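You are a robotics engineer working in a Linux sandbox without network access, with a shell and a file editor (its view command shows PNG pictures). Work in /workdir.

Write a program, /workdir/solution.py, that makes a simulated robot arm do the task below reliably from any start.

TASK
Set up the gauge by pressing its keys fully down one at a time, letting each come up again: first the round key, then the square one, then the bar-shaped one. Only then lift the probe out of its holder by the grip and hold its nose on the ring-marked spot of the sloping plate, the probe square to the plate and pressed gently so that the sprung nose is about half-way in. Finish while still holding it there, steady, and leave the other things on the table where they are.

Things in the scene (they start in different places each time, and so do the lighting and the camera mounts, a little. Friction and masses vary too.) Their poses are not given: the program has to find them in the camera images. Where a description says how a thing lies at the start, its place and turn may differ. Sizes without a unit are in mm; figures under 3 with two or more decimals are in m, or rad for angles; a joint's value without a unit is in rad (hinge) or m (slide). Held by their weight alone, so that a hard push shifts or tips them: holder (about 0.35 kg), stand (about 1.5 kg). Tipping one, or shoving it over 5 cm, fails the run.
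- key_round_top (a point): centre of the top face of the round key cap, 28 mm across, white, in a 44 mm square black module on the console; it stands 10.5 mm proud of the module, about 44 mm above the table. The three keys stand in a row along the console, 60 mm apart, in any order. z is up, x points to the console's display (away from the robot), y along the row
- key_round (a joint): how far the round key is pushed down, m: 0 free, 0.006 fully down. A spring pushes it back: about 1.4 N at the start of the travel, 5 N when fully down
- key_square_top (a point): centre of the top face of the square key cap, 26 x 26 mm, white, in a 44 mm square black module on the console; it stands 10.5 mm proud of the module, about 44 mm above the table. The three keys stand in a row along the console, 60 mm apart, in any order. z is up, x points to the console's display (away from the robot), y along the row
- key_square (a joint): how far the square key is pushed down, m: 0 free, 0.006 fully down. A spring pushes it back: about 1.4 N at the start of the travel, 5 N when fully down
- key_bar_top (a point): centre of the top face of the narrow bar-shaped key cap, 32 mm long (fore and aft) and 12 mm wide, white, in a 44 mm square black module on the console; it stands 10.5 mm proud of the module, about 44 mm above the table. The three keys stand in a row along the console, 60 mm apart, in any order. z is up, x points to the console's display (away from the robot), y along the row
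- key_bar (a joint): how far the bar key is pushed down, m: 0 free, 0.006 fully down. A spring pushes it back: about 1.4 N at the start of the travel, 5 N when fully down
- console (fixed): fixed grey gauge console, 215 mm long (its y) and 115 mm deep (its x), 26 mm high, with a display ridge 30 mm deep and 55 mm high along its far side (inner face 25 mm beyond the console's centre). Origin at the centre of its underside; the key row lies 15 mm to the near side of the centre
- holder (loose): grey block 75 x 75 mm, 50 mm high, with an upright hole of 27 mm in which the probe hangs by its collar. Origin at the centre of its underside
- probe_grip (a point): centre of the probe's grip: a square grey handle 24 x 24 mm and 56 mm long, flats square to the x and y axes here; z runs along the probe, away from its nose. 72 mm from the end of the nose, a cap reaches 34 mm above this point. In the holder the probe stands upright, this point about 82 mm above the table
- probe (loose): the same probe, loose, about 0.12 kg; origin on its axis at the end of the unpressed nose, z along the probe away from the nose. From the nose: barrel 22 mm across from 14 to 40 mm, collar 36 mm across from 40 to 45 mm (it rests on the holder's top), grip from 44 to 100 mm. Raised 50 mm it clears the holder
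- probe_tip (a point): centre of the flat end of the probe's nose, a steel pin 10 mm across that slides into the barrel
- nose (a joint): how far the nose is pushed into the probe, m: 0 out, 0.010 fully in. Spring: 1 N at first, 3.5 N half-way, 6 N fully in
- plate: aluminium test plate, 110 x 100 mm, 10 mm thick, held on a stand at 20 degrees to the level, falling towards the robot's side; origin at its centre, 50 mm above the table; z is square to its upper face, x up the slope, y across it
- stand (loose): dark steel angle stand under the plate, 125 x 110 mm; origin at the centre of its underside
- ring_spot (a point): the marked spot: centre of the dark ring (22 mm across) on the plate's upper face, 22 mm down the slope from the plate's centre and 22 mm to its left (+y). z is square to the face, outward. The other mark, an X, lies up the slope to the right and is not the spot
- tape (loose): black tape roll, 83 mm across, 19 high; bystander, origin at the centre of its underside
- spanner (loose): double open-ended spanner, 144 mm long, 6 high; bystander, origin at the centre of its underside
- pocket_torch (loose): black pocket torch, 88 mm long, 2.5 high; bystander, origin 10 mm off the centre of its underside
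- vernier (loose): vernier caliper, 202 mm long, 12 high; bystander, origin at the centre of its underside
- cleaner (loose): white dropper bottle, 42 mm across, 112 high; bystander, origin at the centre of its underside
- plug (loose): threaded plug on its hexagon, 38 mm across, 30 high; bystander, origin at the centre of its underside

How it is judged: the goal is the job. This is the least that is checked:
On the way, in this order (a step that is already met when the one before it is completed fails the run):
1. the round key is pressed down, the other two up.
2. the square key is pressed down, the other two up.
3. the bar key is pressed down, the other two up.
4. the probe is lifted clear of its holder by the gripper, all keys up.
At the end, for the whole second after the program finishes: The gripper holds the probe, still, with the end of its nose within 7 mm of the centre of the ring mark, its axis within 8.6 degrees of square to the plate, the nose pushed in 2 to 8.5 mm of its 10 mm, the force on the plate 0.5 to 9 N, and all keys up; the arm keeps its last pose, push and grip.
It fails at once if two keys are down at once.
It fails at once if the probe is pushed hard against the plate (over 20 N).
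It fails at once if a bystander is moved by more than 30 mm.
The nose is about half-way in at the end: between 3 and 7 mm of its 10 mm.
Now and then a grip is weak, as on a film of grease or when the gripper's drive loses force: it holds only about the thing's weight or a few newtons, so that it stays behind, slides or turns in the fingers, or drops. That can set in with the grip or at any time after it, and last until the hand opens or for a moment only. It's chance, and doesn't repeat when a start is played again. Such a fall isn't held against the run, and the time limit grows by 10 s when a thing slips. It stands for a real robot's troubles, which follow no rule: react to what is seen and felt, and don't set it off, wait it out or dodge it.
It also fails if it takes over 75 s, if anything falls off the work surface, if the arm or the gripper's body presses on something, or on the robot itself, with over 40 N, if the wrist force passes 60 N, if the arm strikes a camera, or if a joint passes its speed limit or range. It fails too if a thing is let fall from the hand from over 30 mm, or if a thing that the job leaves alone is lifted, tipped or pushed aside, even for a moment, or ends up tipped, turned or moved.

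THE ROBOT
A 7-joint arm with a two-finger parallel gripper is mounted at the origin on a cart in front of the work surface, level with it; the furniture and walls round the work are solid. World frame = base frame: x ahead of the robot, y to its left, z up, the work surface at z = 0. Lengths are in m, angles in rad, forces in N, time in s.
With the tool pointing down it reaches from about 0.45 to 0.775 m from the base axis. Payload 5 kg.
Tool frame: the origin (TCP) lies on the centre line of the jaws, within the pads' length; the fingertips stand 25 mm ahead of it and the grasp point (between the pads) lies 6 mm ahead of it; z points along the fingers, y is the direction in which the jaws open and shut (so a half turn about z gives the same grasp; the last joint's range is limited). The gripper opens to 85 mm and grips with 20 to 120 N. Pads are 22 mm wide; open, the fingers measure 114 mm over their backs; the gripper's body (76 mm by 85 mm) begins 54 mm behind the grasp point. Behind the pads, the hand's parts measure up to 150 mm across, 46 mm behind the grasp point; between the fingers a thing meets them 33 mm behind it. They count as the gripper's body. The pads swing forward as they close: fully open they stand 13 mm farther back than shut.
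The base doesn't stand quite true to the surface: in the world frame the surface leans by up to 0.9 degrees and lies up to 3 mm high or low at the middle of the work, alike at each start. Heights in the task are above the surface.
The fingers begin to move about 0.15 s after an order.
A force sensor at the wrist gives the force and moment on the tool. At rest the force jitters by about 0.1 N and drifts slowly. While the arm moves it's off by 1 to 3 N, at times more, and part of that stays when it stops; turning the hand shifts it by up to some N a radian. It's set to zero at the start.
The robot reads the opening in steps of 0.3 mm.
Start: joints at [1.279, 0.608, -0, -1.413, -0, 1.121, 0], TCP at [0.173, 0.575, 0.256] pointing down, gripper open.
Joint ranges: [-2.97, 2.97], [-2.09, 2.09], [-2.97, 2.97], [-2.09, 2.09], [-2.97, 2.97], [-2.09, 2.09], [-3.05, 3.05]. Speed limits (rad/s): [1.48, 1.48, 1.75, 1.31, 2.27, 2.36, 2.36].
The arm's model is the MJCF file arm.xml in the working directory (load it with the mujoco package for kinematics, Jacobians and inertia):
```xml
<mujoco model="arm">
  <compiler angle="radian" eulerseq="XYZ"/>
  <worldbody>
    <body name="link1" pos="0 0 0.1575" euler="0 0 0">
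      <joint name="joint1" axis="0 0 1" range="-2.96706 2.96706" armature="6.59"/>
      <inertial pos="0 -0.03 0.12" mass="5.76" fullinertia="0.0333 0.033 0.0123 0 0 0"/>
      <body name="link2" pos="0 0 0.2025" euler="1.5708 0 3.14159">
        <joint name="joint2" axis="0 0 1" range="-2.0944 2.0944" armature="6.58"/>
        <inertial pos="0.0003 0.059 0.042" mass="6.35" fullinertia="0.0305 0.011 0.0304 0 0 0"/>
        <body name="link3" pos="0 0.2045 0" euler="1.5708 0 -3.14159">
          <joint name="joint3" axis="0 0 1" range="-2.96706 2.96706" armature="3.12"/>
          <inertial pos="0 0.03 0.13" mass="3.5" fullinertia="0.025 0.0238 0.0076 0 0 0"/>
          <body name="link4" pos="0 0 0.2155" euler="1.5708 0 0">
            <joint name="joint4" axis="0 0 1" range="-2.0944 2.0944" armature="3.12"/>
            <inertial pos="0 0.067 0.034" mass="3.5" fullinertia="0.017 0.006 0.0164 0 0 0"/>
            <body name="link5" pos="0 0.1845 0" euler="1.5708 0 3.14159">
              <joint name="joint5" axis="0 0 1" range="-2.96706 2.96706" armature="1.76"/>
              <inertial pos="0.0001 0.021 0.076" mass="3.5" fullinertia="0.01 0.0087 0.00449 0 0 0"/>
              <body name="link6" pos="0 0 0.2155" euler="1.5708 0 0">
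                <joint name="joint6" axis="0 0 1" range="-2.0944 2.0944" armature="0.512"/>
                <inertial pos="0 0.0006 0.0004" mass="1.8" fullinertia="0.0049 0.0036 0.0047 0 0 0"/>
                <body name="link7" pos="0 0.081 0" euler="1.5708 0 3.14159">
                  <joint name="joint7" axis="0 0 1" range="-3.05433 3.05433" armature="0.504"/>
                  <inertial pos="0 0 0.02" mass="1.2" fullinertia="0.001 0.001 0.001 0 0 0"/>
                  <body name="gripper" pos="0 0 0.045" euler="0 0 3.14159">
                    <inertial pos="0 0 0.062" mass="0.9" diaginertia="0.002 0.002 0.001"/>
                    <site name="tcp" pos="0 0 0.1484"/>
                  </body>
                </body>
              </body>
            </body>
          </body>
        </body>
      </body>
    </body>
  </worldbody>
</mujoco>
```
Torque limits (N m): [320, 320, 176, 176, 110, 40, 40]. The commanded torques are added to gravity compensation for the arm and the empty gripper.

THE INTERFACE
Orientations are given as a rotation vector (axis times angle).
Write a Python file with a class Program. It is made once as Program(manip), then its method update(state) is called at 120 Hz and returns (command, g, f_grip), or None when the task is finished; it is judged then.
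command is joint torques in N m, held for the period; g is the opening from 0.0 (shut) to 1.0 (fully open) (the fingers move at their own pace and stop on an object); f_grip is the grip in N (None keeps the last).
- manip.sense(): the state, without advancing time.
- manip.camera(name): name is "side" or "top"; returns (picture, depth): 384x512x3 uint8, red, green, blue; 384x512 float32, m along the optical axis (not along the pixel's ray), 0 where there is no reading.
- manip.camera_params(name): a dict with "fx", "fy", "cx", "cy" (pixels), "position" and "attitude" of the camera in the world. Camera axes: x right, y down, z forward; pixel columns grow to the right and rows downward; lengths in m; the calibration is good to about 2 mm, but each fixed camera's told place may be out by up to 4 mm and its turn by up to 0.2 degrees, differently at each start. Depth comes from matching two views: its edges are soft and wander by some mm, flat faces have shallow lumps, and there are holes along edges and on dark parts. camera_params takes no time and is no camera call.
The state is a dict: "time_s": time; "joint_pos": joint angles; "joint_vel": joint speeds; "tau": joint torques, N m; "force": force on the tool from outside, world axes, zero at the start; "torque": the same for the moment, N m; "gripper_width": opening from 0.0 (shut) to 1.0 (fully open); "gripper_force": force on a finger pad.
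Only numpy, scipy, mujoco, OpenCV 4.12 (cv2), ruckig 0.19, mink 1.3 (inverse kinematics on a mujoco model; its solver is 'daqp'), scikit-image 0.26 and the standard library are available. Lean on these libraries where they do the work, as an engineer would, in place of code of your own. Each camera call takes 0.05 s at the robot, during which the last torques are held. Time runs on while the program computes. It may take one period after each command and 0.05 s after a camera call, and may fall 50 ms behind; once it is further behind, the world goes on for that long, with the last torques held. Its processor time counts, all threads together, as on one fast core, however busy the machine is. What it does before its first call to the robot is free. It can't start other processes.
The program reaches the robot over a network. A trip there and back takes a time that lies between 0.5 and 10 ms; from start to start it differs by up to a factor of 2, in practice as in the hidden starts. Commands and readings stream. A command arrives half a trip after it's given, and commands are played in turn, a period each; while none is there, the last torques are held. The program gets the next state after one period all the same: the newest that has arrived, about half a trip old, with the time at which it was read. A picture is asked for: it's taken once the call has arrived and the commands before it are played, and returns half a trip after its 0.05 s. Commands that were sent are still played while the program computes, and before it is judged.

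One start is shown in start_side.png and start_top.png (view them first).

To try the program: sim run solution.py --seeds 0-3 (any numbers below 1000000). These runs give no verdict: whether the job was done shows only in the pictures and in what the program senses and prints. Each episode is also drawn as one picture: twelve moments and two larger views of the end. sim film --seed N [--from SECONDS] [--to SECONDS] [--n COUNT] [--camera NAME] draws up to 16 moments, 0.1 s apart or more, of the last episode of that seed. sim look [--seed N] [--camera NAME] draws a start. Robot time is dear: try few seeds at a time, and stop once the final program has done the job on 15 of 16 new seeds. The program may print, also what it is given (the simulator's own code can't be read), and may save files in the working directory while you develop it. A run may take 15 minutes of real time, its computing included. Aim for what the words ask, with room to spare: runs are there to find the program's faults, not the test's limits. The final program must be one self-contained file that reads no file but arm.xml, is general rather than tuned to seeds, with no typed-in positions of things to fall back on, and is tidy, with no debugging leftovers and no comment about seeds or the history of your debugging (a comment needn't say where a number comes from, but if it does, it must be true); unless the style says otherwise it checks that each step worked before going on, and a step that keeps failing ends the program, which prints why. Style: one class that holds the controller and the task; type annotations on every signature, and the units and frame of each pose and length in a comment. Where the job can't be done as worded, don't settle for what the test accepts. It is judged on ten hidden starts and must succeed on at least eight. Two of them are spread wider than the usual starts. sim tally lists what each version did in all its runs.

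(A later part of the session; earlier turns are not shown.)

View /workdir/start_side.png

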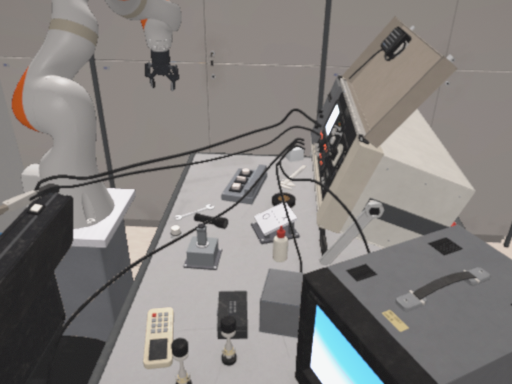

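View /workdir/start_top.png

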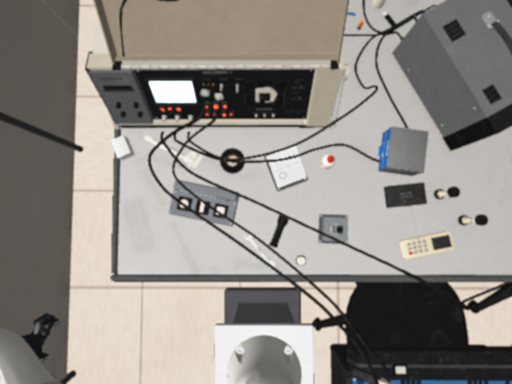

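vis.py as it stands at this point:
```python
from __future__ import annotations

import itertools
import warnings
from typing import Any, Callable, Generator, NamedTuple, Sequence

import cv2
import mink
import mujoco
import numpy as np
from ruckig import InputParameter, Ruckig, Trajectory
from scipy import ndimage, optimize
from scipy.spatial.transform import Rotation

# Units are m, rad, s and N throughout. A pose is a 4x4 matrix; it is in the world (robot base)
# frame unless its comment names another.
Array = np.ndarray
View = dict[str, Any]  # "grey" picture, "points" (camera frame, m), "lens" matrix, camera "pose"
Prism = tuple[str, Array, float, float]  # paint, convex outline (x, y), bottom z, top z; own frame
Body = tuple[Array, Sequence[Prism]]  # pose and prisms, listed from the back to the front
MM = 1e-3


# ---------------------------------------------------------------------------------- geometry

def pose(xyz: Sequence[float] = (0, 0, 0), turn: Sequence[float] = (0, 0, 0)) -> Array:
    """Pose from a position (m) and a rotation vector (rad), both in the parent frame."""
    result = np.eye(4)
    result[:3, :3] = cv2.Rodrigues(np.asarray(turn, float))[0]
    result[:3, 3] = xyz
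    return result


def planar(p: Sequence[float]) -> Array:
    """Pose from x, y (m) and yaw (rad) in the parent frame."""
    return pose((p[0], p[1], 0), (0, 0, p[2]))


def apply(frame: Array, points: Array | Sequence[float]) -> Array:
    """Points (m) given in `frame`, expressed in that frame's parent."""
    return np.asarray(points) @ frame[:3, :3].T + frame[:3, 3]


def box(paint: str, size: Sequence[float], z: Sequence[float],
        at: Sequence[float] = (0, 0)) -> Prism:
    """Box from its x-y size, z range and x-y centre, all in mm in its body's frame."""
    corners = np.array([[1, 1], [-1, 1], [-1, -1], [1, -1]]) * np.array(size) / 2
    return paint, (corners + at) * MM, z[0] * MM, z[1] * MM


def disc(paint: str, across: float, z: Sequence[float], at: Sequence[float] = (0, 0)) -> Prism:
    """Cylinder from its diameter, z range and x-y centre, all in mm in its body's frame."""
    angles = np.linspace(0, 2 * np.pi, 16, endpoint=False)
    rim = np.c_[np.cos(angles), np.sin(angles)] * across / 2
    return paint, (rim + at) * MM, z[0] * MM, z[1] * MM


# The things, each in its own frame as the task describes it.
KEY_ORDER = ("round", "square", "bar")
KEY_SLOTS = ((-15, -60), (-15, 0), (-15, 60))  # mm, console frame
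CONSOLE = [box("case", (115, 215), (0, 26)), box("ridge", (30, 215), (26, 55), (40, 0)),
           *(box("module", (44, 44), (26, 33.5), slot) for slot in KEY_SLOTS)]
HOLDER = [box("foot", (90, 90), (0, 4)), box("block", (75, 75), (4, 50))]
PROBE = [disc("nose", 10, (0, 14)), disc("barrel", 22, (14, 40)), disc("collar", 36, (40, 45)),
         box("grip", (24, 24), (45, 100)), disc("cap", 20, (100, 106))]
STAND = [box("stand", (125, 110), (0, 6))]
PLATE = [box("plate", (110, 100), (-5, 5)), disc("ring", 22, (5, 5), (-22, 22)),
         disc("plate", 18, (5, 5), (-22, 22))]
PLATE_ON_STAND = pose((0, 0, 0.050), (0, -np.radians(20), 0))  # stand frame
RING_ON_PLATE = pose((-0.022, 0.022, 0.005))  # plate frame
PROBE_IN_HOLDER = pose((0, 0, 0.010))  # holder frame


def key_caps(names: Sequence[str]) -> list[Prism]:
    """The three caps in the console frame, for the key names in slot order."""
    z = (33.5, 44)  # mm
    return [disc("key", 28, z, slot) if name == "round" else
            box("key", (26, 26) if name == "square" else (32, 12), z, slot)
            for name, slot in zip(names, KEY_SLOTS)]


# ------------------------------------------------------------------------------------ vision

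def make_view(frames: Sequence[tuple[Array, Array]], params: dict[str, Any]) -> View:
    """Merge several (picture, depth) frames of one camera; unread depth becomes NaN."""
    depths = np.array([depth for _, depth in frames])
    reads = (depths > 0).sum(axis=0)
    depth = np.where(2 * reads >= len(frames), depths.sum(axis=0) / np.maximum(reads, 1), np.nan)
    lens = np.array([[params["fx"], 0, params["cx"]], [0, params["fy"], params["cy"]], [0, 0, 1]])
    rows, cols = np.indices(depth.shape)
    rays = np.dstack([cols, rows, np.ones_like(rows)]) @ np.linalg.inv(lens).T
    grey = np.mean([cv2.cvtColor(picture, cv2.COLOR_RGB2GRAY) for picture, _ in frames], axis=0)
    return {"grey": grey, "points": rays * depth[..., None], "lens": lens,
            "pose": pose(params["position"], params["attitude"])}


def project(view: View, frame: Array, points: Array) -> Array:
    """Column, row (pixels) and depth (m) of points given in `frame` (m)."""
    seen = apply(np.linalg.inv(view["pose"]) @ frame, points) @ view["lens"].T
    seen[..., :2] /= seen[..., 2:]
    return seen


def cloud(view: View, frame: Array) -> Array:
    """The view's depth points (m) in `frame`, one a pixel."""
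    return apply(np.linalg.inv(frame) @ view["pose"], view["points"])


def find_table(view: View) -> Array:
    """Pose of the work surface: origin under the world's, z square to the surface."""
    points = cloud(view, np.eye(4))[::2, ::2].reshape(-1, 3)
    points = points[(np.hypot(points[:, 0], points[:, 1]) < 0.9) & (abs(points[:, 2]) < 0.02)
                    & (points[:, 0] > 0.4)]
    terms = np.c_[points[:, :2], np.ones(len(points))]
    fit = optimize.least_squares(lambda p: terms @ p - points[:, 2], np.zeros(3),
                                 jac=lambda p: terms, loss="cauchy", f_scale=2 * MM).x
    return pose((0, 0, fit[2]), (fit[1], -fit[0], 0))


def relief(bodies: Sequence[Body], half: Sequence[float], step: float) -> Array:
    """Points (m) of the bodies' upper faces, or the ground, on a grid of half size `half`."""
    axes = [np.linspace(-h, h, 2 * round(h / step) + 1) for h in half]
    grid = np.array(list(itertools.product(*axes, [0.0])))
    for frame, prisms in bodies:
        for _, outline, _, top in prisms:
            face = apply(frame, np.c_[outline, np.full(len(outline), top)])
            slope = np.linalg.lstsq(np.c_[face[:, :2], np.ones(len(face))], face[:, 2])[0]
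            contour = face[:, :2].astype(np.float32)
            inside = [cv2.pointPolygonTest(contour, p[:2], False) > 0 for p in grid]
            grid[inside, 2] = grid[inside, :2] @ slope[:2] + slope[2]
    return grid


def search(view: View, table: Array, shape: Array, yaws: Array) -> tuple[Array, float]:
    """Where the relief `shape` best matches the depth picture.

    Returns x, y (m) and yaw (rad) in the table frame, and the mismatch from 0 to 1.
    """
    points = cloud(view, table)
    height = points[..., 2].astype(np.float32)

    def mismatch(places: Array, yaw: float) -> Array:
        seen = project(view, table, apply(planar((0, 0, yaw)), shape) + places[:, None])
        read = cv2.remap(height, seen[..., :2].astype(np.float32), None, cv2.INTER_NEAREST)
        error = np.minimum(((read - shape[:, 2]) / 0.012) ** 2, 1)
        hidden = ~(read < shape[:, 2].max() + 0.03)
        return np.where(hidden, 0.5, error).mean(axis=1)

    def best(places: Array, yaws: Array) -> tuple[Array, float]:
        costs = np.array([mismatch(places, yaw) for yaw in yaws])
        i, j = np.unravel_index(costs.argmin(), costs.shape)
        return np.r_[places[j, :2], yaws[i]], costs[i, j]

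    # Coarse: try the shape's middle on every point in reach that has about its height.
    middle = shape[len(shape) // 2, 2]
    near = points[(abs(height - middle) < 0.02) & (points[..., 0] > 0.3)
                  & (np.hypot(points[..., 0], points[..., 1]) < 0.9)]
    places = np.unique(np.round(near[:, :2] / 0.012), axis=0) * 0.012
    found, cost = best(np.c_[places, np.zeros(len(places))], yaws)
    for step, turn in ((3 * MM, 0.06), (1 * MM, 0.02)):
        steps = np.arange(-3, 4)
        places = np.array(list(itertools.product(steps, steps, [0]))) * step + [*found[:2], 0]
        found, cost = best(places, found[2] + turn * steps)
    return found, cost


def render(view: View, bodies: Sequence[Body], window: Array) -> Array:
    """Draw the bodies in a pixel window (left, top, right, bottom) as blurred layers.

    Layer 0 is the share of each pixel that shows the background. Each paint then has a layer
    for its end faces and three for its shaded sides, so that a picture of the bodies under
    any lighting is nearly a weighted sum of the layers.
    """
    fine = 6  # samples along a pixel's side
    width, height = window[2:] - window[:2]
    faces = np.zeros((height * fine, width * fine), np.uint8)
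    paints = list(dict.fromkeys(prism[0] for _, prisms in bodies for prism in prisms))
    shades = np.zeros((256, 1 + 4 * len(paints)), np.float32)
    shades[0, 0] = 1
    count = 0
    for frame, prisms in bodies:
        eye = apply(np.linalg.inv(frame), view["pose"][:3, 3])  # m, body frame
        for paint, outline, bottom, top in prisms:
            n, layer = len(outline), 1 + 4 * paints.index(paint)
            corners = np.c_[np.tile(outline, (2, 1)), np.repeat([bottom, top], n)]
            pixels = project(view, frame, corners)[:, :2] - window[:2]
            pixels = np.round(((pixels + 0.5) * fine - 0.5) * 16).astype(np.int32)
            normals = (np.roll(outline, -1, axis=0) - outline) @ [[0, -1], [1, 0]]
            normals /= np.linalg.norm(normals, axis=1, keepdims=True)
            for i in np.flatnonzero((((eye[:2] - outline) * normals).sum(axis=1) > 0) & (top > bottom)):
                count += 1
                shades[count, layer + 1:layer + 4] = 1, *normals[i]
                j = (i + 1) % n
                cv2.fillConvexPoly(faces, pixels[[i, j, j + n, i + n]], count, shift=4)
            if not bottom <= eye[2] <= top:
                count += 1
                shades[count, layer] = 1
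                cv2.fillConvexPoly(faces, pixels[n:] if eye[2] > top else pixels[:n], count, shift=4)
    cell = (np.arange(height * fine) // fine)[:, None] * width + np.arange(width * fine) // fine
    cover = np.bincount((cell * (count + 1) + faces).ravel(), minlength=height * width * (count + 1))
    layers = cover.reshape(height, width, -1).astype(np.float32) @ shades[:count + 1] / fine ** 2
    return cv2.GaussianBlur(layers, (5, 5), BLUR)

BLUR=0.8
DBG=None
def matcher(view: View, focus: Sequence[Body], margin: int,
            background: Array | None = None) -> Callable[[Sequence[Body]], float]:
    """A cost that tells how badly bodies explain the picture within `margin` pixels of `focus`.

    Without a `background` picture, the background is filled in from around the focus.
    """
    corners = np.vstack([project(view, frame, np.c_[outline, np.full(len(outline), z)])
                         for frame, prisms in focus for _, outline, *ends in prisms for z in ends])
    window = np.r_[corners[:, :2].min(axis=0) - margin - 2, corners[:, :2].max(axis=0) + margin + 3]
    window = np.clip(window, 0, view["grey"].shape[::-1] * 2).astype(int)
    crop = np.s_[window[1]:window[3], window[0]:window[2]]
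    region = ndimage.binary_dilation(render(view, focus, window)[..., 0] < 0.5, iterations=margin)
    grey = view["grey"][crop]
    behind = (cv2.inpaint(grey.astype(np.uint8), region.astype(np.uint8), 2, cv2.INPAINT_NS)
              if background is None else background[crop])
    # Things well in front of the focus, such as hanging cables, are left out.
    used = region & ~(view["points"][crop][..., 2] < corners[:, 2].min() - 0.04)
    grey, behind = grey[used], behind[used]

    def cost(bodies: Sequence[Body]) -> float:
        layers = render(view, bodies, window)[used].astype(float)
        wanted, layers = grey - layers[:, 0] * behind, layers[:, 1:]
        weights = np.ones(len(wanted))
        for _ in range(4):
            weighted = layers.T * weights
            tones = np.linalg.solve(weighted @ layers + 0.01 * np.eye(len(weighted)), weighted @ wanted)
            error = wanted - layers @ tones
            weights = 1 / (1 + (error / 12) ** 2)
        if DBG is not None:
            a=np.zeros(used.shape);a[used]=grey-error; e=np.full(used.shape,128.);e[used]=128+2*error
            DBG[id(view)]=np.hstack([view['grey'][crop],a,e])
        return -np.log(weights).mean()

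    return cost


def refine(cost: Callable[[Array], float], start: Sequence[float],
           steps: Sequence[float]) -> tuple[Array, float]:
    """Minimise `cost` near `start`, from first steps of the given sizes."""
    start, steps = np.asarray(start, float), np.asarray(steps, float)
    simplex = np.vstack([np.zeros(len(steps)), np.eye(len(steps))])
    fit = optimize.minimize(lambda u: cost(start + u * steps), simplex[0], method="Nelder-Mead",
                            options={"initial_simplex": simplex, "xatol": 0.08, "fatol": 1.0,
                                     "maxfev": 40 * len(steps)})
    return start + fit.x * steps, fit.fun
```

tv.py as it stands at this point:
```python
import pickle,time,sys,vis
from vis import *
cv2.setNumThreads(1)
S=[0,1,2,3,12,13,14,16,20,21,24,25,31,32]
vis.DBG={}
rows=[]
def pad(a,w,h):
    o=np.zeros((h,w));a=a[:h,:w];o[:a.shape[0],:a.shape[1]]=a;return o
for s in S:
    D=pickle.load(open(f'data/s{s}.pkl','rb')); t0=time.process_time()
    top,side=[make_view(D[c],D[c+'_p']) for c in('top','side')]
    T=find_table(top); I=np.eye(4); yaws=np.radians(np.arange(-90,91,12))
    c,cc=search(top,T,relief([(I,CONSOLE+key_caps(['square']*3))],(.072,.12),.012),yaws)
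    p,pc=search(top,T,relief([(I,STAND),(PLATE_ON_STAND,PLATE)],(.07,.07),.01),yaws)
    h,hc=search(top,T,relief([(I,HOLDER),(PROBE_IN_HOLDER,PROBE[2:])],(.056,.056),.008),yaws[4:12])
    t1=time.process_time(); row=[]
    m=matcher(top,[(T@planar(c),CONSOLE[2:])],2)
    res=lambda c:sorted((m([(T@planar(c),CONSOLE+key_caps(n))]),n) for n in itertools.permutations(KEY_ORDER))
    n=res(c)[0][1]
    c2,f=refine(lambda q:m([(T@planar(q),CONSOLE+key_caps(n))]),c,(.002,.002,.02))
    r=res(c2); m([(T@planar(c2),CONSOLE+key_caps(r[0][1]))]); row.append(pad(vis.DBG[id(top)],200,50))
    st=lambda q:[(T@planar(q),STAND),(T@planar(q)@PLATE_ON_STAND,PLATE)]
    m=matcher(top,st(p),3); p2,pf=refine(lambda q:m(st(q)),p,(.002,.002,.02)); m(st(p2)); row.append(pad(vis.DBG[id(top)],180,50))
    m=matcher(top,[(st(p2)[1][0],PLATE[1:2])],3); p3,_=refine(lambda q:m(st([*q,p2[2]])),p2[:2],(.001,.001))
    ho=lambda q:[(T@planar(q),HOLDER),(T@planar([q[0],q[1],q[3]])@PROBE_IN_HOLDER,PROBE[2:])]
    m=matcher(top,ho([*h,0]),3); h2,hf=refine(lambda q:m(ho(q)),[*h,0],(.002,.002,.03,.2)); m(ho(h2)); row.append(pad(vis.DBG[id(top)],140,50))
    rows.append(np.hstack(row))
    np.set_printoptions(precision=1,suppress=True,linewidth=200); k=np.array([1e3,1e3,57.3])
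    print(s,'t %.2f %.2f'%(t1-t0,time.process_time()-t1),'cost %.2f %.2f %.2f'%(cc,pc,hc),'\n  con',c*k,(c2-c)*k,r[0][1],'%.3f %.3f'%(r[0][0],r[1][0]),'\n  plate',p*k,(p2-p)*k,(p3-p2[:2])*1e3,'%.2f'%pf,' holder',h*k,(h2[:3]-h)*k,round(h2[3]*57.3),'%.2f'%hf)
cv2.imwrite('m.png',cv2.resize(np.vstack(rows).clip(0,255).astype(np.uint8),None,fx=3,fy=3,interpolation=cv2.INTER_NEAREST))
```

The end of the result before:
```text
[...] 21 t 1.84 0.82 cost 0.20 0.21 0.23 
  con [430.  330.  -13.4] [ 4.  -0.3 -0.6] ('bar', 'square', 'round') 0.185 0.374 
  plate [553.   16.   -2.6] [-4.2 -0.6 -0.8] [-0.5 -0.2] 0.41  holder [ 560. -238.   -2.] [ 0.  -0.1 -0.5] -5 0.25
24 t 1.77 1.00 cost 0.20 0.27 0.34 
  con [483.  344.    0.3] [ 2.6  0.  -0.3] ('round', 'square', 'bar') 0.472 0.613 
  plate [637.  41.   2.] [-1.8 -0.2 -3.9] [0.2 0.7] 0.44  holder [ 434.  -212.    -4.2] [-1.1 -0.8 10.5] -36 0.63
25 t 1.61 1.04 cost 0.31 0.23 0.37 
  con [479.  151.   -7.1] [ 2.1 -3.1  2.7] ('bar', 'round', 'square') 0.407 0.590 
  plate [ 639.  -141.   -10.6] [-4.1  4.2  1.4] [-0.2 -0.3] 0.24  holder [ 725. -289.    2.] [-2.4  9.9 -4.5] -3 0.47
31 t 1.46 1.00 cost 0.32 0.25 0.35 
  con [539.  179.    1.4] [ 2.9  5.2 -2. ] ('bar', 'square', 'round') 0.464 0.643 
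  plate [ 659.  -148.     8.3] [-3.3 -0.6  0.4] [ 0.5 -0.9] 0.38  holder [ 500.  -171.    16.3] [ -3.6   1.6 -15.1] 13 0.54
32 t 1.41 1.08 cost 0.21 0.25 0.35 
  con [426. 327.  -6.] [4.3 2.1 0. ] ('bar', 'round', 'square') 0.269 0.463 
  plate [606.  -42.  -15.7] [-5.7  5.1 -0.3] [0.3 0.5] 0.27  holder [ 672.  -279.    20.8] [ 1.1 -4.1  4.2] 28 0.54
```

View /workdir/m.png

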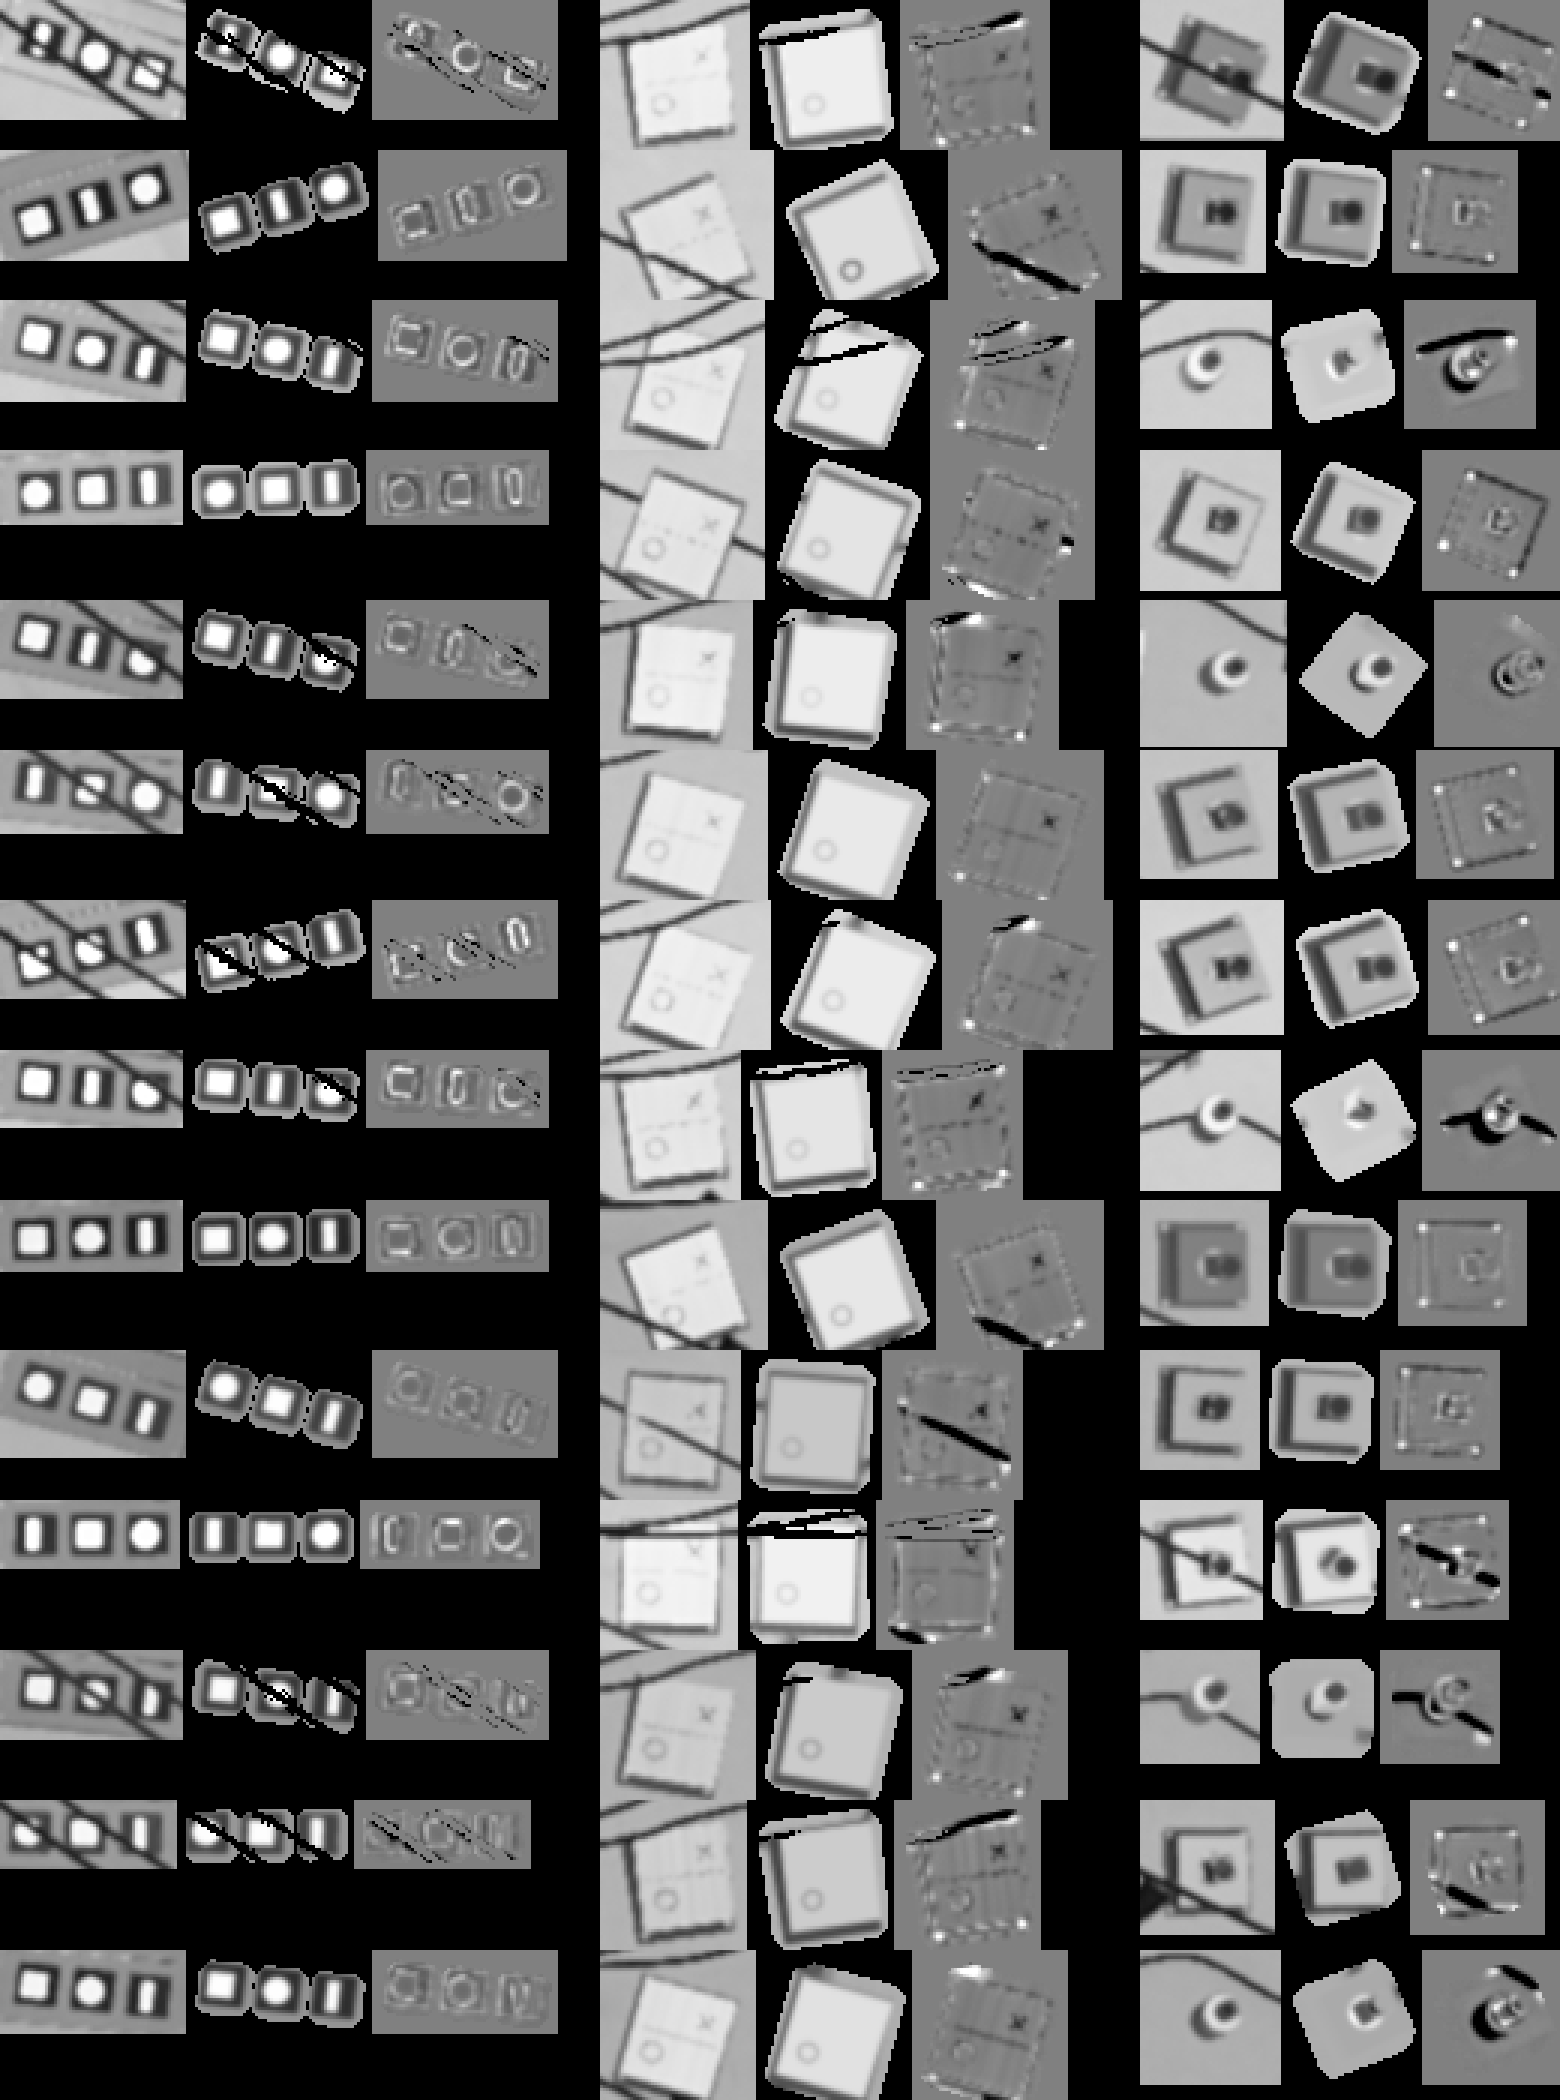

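```bash
cd /workdir; python - <<'E'
import re
s=open('vis.py').read()
a=s.index('def relief'); b=s.index('def render')
s=s[:a]+'''def height_map(view: View, table: Array) -> Array:
    """Heights (m) over the table frame's x-y cells; NaN where hidden or above all the things."""
    points = cloud(view, table).reshape(-1, 3)
    points = points[(points[:, 0] > 0) & (np.hypot(points[:, 0], points[:, 1]) < MAP_REACH - CELL)
                    & (points[:, 2] < 0.135)]
    heights = np.full((round(MAP_REACH / CELL), round(2 * MAP_REACH / CELL)), np.nan, np.float32)
    np.fmax.at(heights, tuple(cells(points).round().astype(int).T), points[:, 2])
    return heights


def cells(points: Array) -> Array:
    """Row and column in the height map of points in the table frame (m)."""
    return (points[..., :2] + (0, MAP_REACH)) / CELL


def relief(bodies: Sequence[Body], half: Sequence[float], step: float) -> Array:
    """Points (m) on the bodies' tops and the ground round them, away from all edges.

    They lie on a grid of half size `half` (m) in the frame that the bodies' poses are in.
    """
    axes = [np.linspace(-h, h, 2 * round(h / step) + 1) for h in half]
    grid = np.array(list(itertools.product(*axes, [0.0])))
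    clear = np.ones(len(grid), bool)
    for frame, prisms in bodies:
        for _, outline, _, top in prisms:
            face = apply(frame, np.c_[outline, np.full(len(outline), top)])
            slope = np.linalg.lstsq(np.c_[face[:, :2], np.ones(len(face))], face[:, 2])[0]
            contour = face[:, :2].astype(np.float32)
            inset = np.array([cv2.pointPolygonTest(contour, p[:2], True) for p in grid])
            level = grid[:, :2] @ slope[:2] + slope[2]
            clear &= (abs(inset) > 3 * MM) | (abs(level - grid[:, 2]) < 8 * MM)
            grid[inset > 0, 2] = level[inset > 0]
    return grid[clear]


def search(heights: Array, shape: Array, yaws: Array) -> tuple[Array, float]:
    """Where the relief `shape` best matches the height map.

    Returns x, y (m) and yaw (rad) in the table frame, and the mismatch from 0 to 1.
    """
    # Each band of height counts alike, so that small high parts are not outvoted.
    _, band, counts = np.unique(shape[:, 2] // 0.02, return_inverse=True, return_counts=True)
    weights = counts[band] ** -0.5 / np.sqrt(counts).sum()

    def best(places: Array, yaws: Array) -> tuple[Array, float]:
        costs = []
        for yaw in yaws:
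            at = cells(apply(planar((0, 0, yaw)), shape)[:, :2] + places[:, None]).astype(np.float32)
            read = cv2.remap(heights, at[..., 1], at[..., 0], cv2.INTER_NEAREST)
            error = np.minimum(((read - shape[:, 2]) / 0.015) ** 2, 1)
            costs.append(np.nan_to_num(error, nan=0.4) @ weights)
        i, j = np.unravel_index(np.argmin(costs), np.shape(costs))
        return np.r_[places[j], yaws[i]], costs[i][j]

    # Coarse: try the shape's middle wherever the map has about its height close by.
    middle = shape[np.linalg.norm(shape[:, :2], axis=1).argmin(), 2]
    likely = ndimage.binary_dilation(abs(heights - middle) < 0.02, iterations=2)
    found, cost = best(np.argwhere(likely[::2, ::2]) * 2 * CELL - (0, MAP_REACH), yaws)
    steps = np.arange(-4, 5)
    for step, turn in ((2 * MM, 0.04), (1 * MM, 0.015)):
        places = found[:2] + step * np.array(list(itertools.product(steps, steps)))
        found, cost = best(places, found[2] + turn * steps)
    return found, cost


'''+s[b:]
s=s.replace("MM = 1e-3\n","MM = 1e-3\nCELL = 4 * MM  # side of a height map cell\nMAP_REACH = 0.92  # m from the base axis that the height map covers\n")
open('vis.py','w').write(s)
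t=open('tv.py').read().replace('search(top,T,','search(H,').replace("I=np.eye(4);","I=np.eye(4); H=height_map(top,T);").replace("(.072,.12),.012","(.066,.114),.011").replace("(.07,.07),.01","(.07,.07),.01").replace("(.056,.056),.008","(.052,.052),.0065")
open('tv.py','w').write(t)
import pickle,numpy as np
np.set_printoptions(linewidth=250)
from vis import *
for s in (3,21):
  D=pickle.load(open(f'data/s{s}.pkl','rb')); top=make_view(D['top'],D['top_p']); T=find_table(top)
  c={3:(.3745,.344,.05),21:(.434,.33,-.244)}[s]
  u,v,_=project(top,T@planar(c),np.array([-.015,0,.044])).astype(int)
  print(top['grey'][v-9:v+10,u-10:u+28].astype(int))
E
OMP_NUM_THREADS=1 python tv.py
```

```text
[[181 181 180 179 180 179 180 180 179 180 180 179 174 171 170 168 168 173 178 180 180 180 177 168 165 164 160 150 143 142 141 135 130 129 128 132 145 165]
 [180 181 180 177 171 167 165 164 165 166 166 163 152 145 142 136 135 145 165 177 180 178 166 140 121 117 114 108 105 108 106  98  92  95  96  98 120 156]
 [170 180 181 171 148 127 120 117 116 116 117 113 105 102 100  97  94 107 142 170 179 176 156 115  83  75  88 122 154 168 157 119  88  82  85  84 105 150]
 [158 179 181 167 128  88  72  70  71  75  79  82  84  84  81  77  72  83 129 165 179 177 160 116  76  70 113 190 241 251 243 179 104  82  83  83 100 148]
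 [152 178 181 167 124  79  74  96 114 129 147 161 170 160 123  86  70  79 124 164 178 180 165 122  80  74 133 225 254 255 254 209 116  81  83  82  99 147]
 [151 178 181 168 127  87 118 175 208 227 241 249 253 249 193 111  73  81 124 163 177 180 166 122  80  73 138 232 255 255 255 218 119  81  82  80  97 146]
 [152 178 181 168 127  98 162 237 253 254 254 255 255 255 227 129  76  79 120 161 176 179 165 122  80  73 130 226 254 255 255 223 122  81  80  76  94 145]
 [152 179 181 168 124 104 182 250 255 254 254 254 255 255 235 136  78  75 113 156 176 180 165 121  79  72 116 212 254 255 255 226 123  81  81  75  91 144]
 [152 177 182 168 123 102 186 251 255 253 253 253 255 255 237 140  81  74 108 154 175 180 166 122  80  71 105 201 253 255 255 227 124  79  81  75  92 144]
 [151 178 182 168 122  99 182 251 255 253 253 253 255 255 238 147  84  76 107 154 177 181 167 125  84  70 101 194 253 255 255 229 123  80  80  75  92 145]
 [150 179 182 168 125  97 177 251 255 254 253 254 255 255 240 153  88  78 108 155 176 180 167 126  85  71  97 190 253 255 255 231 124  81  80  76  94 146]
 [150 177 181 169 133 102 176 252 255 255 255 255 255 255 244 160  91  79 109 153 176 179 166 125  85  71  90 182 254 255 255 234 127  81  80  76  94 143]
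 [149 177 181 172 139 106 167 249 255 255 255 255 255 255 238 156  92  80 107 153 175 179 165 125  86  71  84 163 246 255 255 217 121  83  82  79  90 134]
 [143 175 180 172 141 103 128 197 226 230 230 231 231 221 182 122  84  80 104 151 175 178 165 129  90  75  77 122 188 222 216 162 103  91  95  96 106 137]
 [134 169 179 173 147 104  88 111 126 127 124 123 123 122 107  88  83  88 113 155 175 178 168 140 112 103 101 107 125 140 139 121 112 119 125 131 143 159]
 [132 167 180 178 161 128 105  97  98 100  99  97  97 103 105 105 108 118 142 167 178 178 174 162 151 149 149 145 145 146 148 148 150 154 158 161 167 172]
 [150 172 180 180 175 162 152 148 147 147 147 147 146 150 151 151 152 157 167 177 179 178 176 175 173 174 174 172 172 171 171 173 173 173 173 174 174 176]
 [169 177 179 181 180 178 177 176 175 174 173 173 174 174 175 175 175 177 179 179 178 177 177 177 178 178 179 178 178 177 177 178 176 176 175 175 175 175]
 [178 178 178 178 181 181 182 181 180 179 178 179 179 179 179 181 181 181 180 179 178 177 177 177 177 178 179 178 177 176 174 175 173 171 171 172 171 171]]
[[ 75  81  97 125 140 142 142 140 138 137 140 140 140 141 143 142 142 145 144 142 145 152 150 141 143 148 142 135 136 139 139 140 139 139 139 139 137 137]
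 [ 63  67  86 121 140 144 142 134 122 119 126 131 135 137 140 142 142 143 141 139 142 149 147 142 149 155 144 132 134 137 137 137 139 138 138 137 138 137]
 [ 62  66  91 124 141 143 137 116  95  89  95 102 113 124 131 135 137 140 140 139 141 142 142 141 147 151 142 134 134 131 130 132 136 134 132 133 136 136]
 [ 63  72 102 130 143 142 130  99  74  67  68  71  81  93 101 112 119 125 130 134 138 141 140 140 142 143 141 138 137 133 132 134 135 129 123 123 127 130]
 [ 64  79 114 137 144 138 118  87  80  92  87  75  69  68  72  79  86  93 101 112 127 136 140 140 140 139 140 140 140 138 138 138 137 132 126 119 116 116]
 [ 65  87 122 140 143 132 104  87 121 163 165 149 132 109  87  73  68  67  73  88 109 130 139 140 137 134 133 134 138 139 140 141 140 138 135 128 123 118]
 [ 70 100 129 141 141 127  96 107 178 226 236 230 218 193 165 136  98  68  62  74 101 127 138 140 134 119 113 116 123 130 134 139 140 140 139 137 136 133]
 [ 76 113 136 142 139 119  91 134 216 246 247 246 245 241 236 212 150  85  62  74 104 130 140 139 128 102  86  86  93  99 111 123 129 133 135 138 139 139]
 [ 85 121 139 143 136 111  93 154 233 247 246 246 246 246 247 238 171  92  64  79 114 136 141 137 118  88  70  65  68  76  83  92 100 109 116 124 130 134]
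 [ 95 127 141 143 132 102 103 176 238 246 245 245 245 246 246 230 158  85  64  86 121 139 143 133 106  77  62  63  83 114 118 101  84  81  86  94 102 113]
 [104 131 141 139 126  97 120 200 242 246 245 244 245 246 244 210 131  72  69  98 128 141 142 129  98  71  62  73 128 189 201 172 118  77  68  70  74  89]
 [115 136 140 137 115  91 138 221 246 247 246 245 245 247 243 191 107  64  74 112 135 142 138 121  91  68  62  88 165 231 245 227 161  90  64  64  65  77]
 [127 139 140 130 104  82 136 216 244 245 246 247 247 248 240 174  93  63  84 119 138 142 136 114  85  65  64 110 195 243 249 241 173  93  64  63  64  79]
 [137 141 141 129  98  73 104 161 195 219 238 243 245 244 218 146  80  66  94 125 140 142 133 106  77  61  68 135 220 246 247 229 156  86  64  64  66  86]
 [142 142 140 131 106  81  79  93 114 144 173 191 204 204 168 107  67  71 103 130 141 141 129  98  71  60  79 158 234 247 245 207 128  73  63  64  71  97]
 [142 142 141 137 124 107  97  89  84  88  96 106 122 130 106  74  61  77 113 135 142 138 119  88  66  62 105 188 241 247 242 186 104  64  63  64  78 109]
 [142 141 141 140 136 131 126 122 114 101  88  82  82  83  73  63  64  85 120 138 141 133 106  77  62  67 132 218 246 247 234 165  89  63  63  66  85 117]
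 [140 140 139 140 140 139 139 139 136 129 119 114 105  97  89  83  86 103 127 139 138 128  98  71  60  74 151 233 248 246 216 138  77  61  63  70  95 123]
 [138 140 139 139 140 140 140 142 142 140 137 134 130 126 122 119 120 127 136 140 138 123  94  69  62  79 154 232 250 246 198 114  68  62  63  74 103 129]]
0 t 1.24 0.78 cost 0.24 0.12 0.21 
  con [525.  172.  -16.6] [ 1.4 -5.  -0.4] ('square', 'round', 'bar') 0.798 0.899 
  plate [ 645.  -103.     7.4] [-2.3  0.3  1. ] [0.  0.5] 0.27  holder [ 388. -326.  -14.] [ 0.1 -2.  -8. ] -17 0.54
1 t 1.03 0.60 cost 0.07 0.13 0.12 
  con [403.  327.   14.8] [ 1.5 -0.8  0.6] ('round', 'bar', 'square') 0.445 0.565 
  plate [540.  -58.   20.3] [-3.8  1.9  1.2] [ 0.8 -0.3] 0.50  holder [ 521.  -226.    -8.3] [-4.4  0.6 -1.9] 16 0.28
2 t 0.85 0.70 cost 0.19 0.15 0.24 
  con [493.  244.  -12.6] [ 2.9 -0.4 -1.2] ('bar', 'round', 'square') 0.590 0.696 
  plate [661.  -79.  -21.4] [-2.8  3.7  3.2] [ 1.3 -0.5] 0.39  holder [ 414.  -310.    -8.3] [-2.2 -0.9  1.2] -2 0.65
3 t 0.96 0.71 cost 0.07 0.09 0.12 
  con [373.  347.    3.7] [ 1.5 -2.5 -0.7] ('bar', 'square', 'round') 0.404 0.538 
  plate [532.   28.  -20.3] [-2.1  2.2 -1.1] [-0.   0.3] 0.24  holder [ 563.  -221.   -23.2] [-1.8  1.2  1.1] -8 0.38
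12 t 0.73 0.66 cost 0.19 0.08 0.20 
  con [475.  196.   -9.7] [-2.  -1.7 -1.6] ('round', 'bar', 'square') 0.416 0.549 
  plate [ 639.  -157.    -6.6] [-2.9  3.3  2. ] [ 1.3 -0.1] 0.28  holder [ 422.  -327.    10.6] [ 0.3  2.1 -2.5] -2 0.50
13 t 0.88 0.63 cost 0.20 0.06 0.13 
  con [524.  208.   -6.9] [ 0.1 -0.7 -1.5] ('round', 'square', 'bar') 0.565 0.587 
  plate [ 616.  -140.   -23.7] [-3.9  0.9  6.1] [ 0.7 -0.2] 0.12  holder [ 503.  -314.    13.2] [-0.5 -0.9 -1. ] 21 0.24
14 t 0.77 0.66 cost 0.22 0.07 0.13 
  con [530.  170.   12.6] [ 0.4 -4.1 -0.1] ('bar', 'round', 'square') 0.561 0.710 
  plate [ 629.  -121.   -20.3] [-2.2  0.6 -1.1] [-0.4 -0.6] 0.22  holder [ 485.  -313.    16.9] [-0.9  2.3  1.4] 9 0.29
16 t 0.77 0.55 cost 0.17 0.10 0.27 
  con [501. 250.  -6.] [ 1.3 -1.5  0.6] ('round', 'bar', 'square') 0.508 0.630 
  plate [625.  -56.    6.3] [-2.4  2.2  1.9] [1.3 0.3] 0.29  holder [ 388.  -379.    23.1] [-0.5  2.7 -2.2] 10 0.58
20 t 0.78 0.66 cost 0.07 0.09 0.13 
  con [433.  316.    2.3] [ 3.1 -3.7 -1.2] ('bar', 'round', 'square') 0.331 0.526 
  plate [587.  -18.   19.7] [-4.1  1.4 -0.5] [-1.2  0.7] 0.36  holder [ 459.  -343.     0.3] [-1.6 -0.5 -2. ] 6 0.18
21 t 0.83 0.58 cost 0.07 0.06 0.12 
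  con [433.  331.  -14.3] [ 1.1 -1.3  0.3] ('bar', 'square', 'round') 0.181 0.371 
  plate [553.   15.   -2.8] [-4.2  0.4 -0.3] [-0.1  0.1] 0.41  holder [ 561.  -237.    -3.4] [-1.2 -1.   0.7] -6 0.24
24 t 0.83 0.65 cost 0.09 0.18 0.20 
  con [483.  341.   -1.4] [2.6 3.4 1.7] ('round', 'square', 'bar') 0.433 0.590 
  plate [638.   40.    2.3] [-2.9  0.8 -4.2] [0.5 0.6] 0.42  holder [ 432.  -214.     4.6] [0.8 1.3 1.9] -4 0.60
25 t 0.80 0.59 cost 0.20 0.08 0.17 
  con [479.  147.   -4.3] [ 2.   0.8 -0.4] ('bar', 'round', 'square') 0.402 0.582 
  plate [ 640.  -142.   -10.6] [-5.1  5.1  1.4] [-0.2 -0.3] 0.26  holder [ 434.  -364.    -8.3] [-0.7 -0.6  2.6] -3 0.27
31 t 0.83 0.69 cost 0.25 0.10 0.21 
  con [543.  186.    0.3] [-1.5 -1.9 -0.4] ('bar', 'square', 'round') 0.473 0.652 
  plate [ 658.  -152.     9.2] [-2.5  3.2 -0.5] [ 0.  -0.9] 0.37  holder [ 498.  -171.     7.4] [-1.3  1.6 -6.1] 15 0.62
32 t 0.88 0.49 cost 0.06 0.10 0.22 
  con [428. 329.  -6.] [ 2.2  0.  -0.1] ('bar', 'round', 'square') 0.271 0.464 
  plate [604.  -41.  -17.4] [-3.6  4.   1.3] [0.2 0.6] 0.27  holder [ 414.  -351.     5.1] [-2.9  2.   0.3] 12 0.47
```

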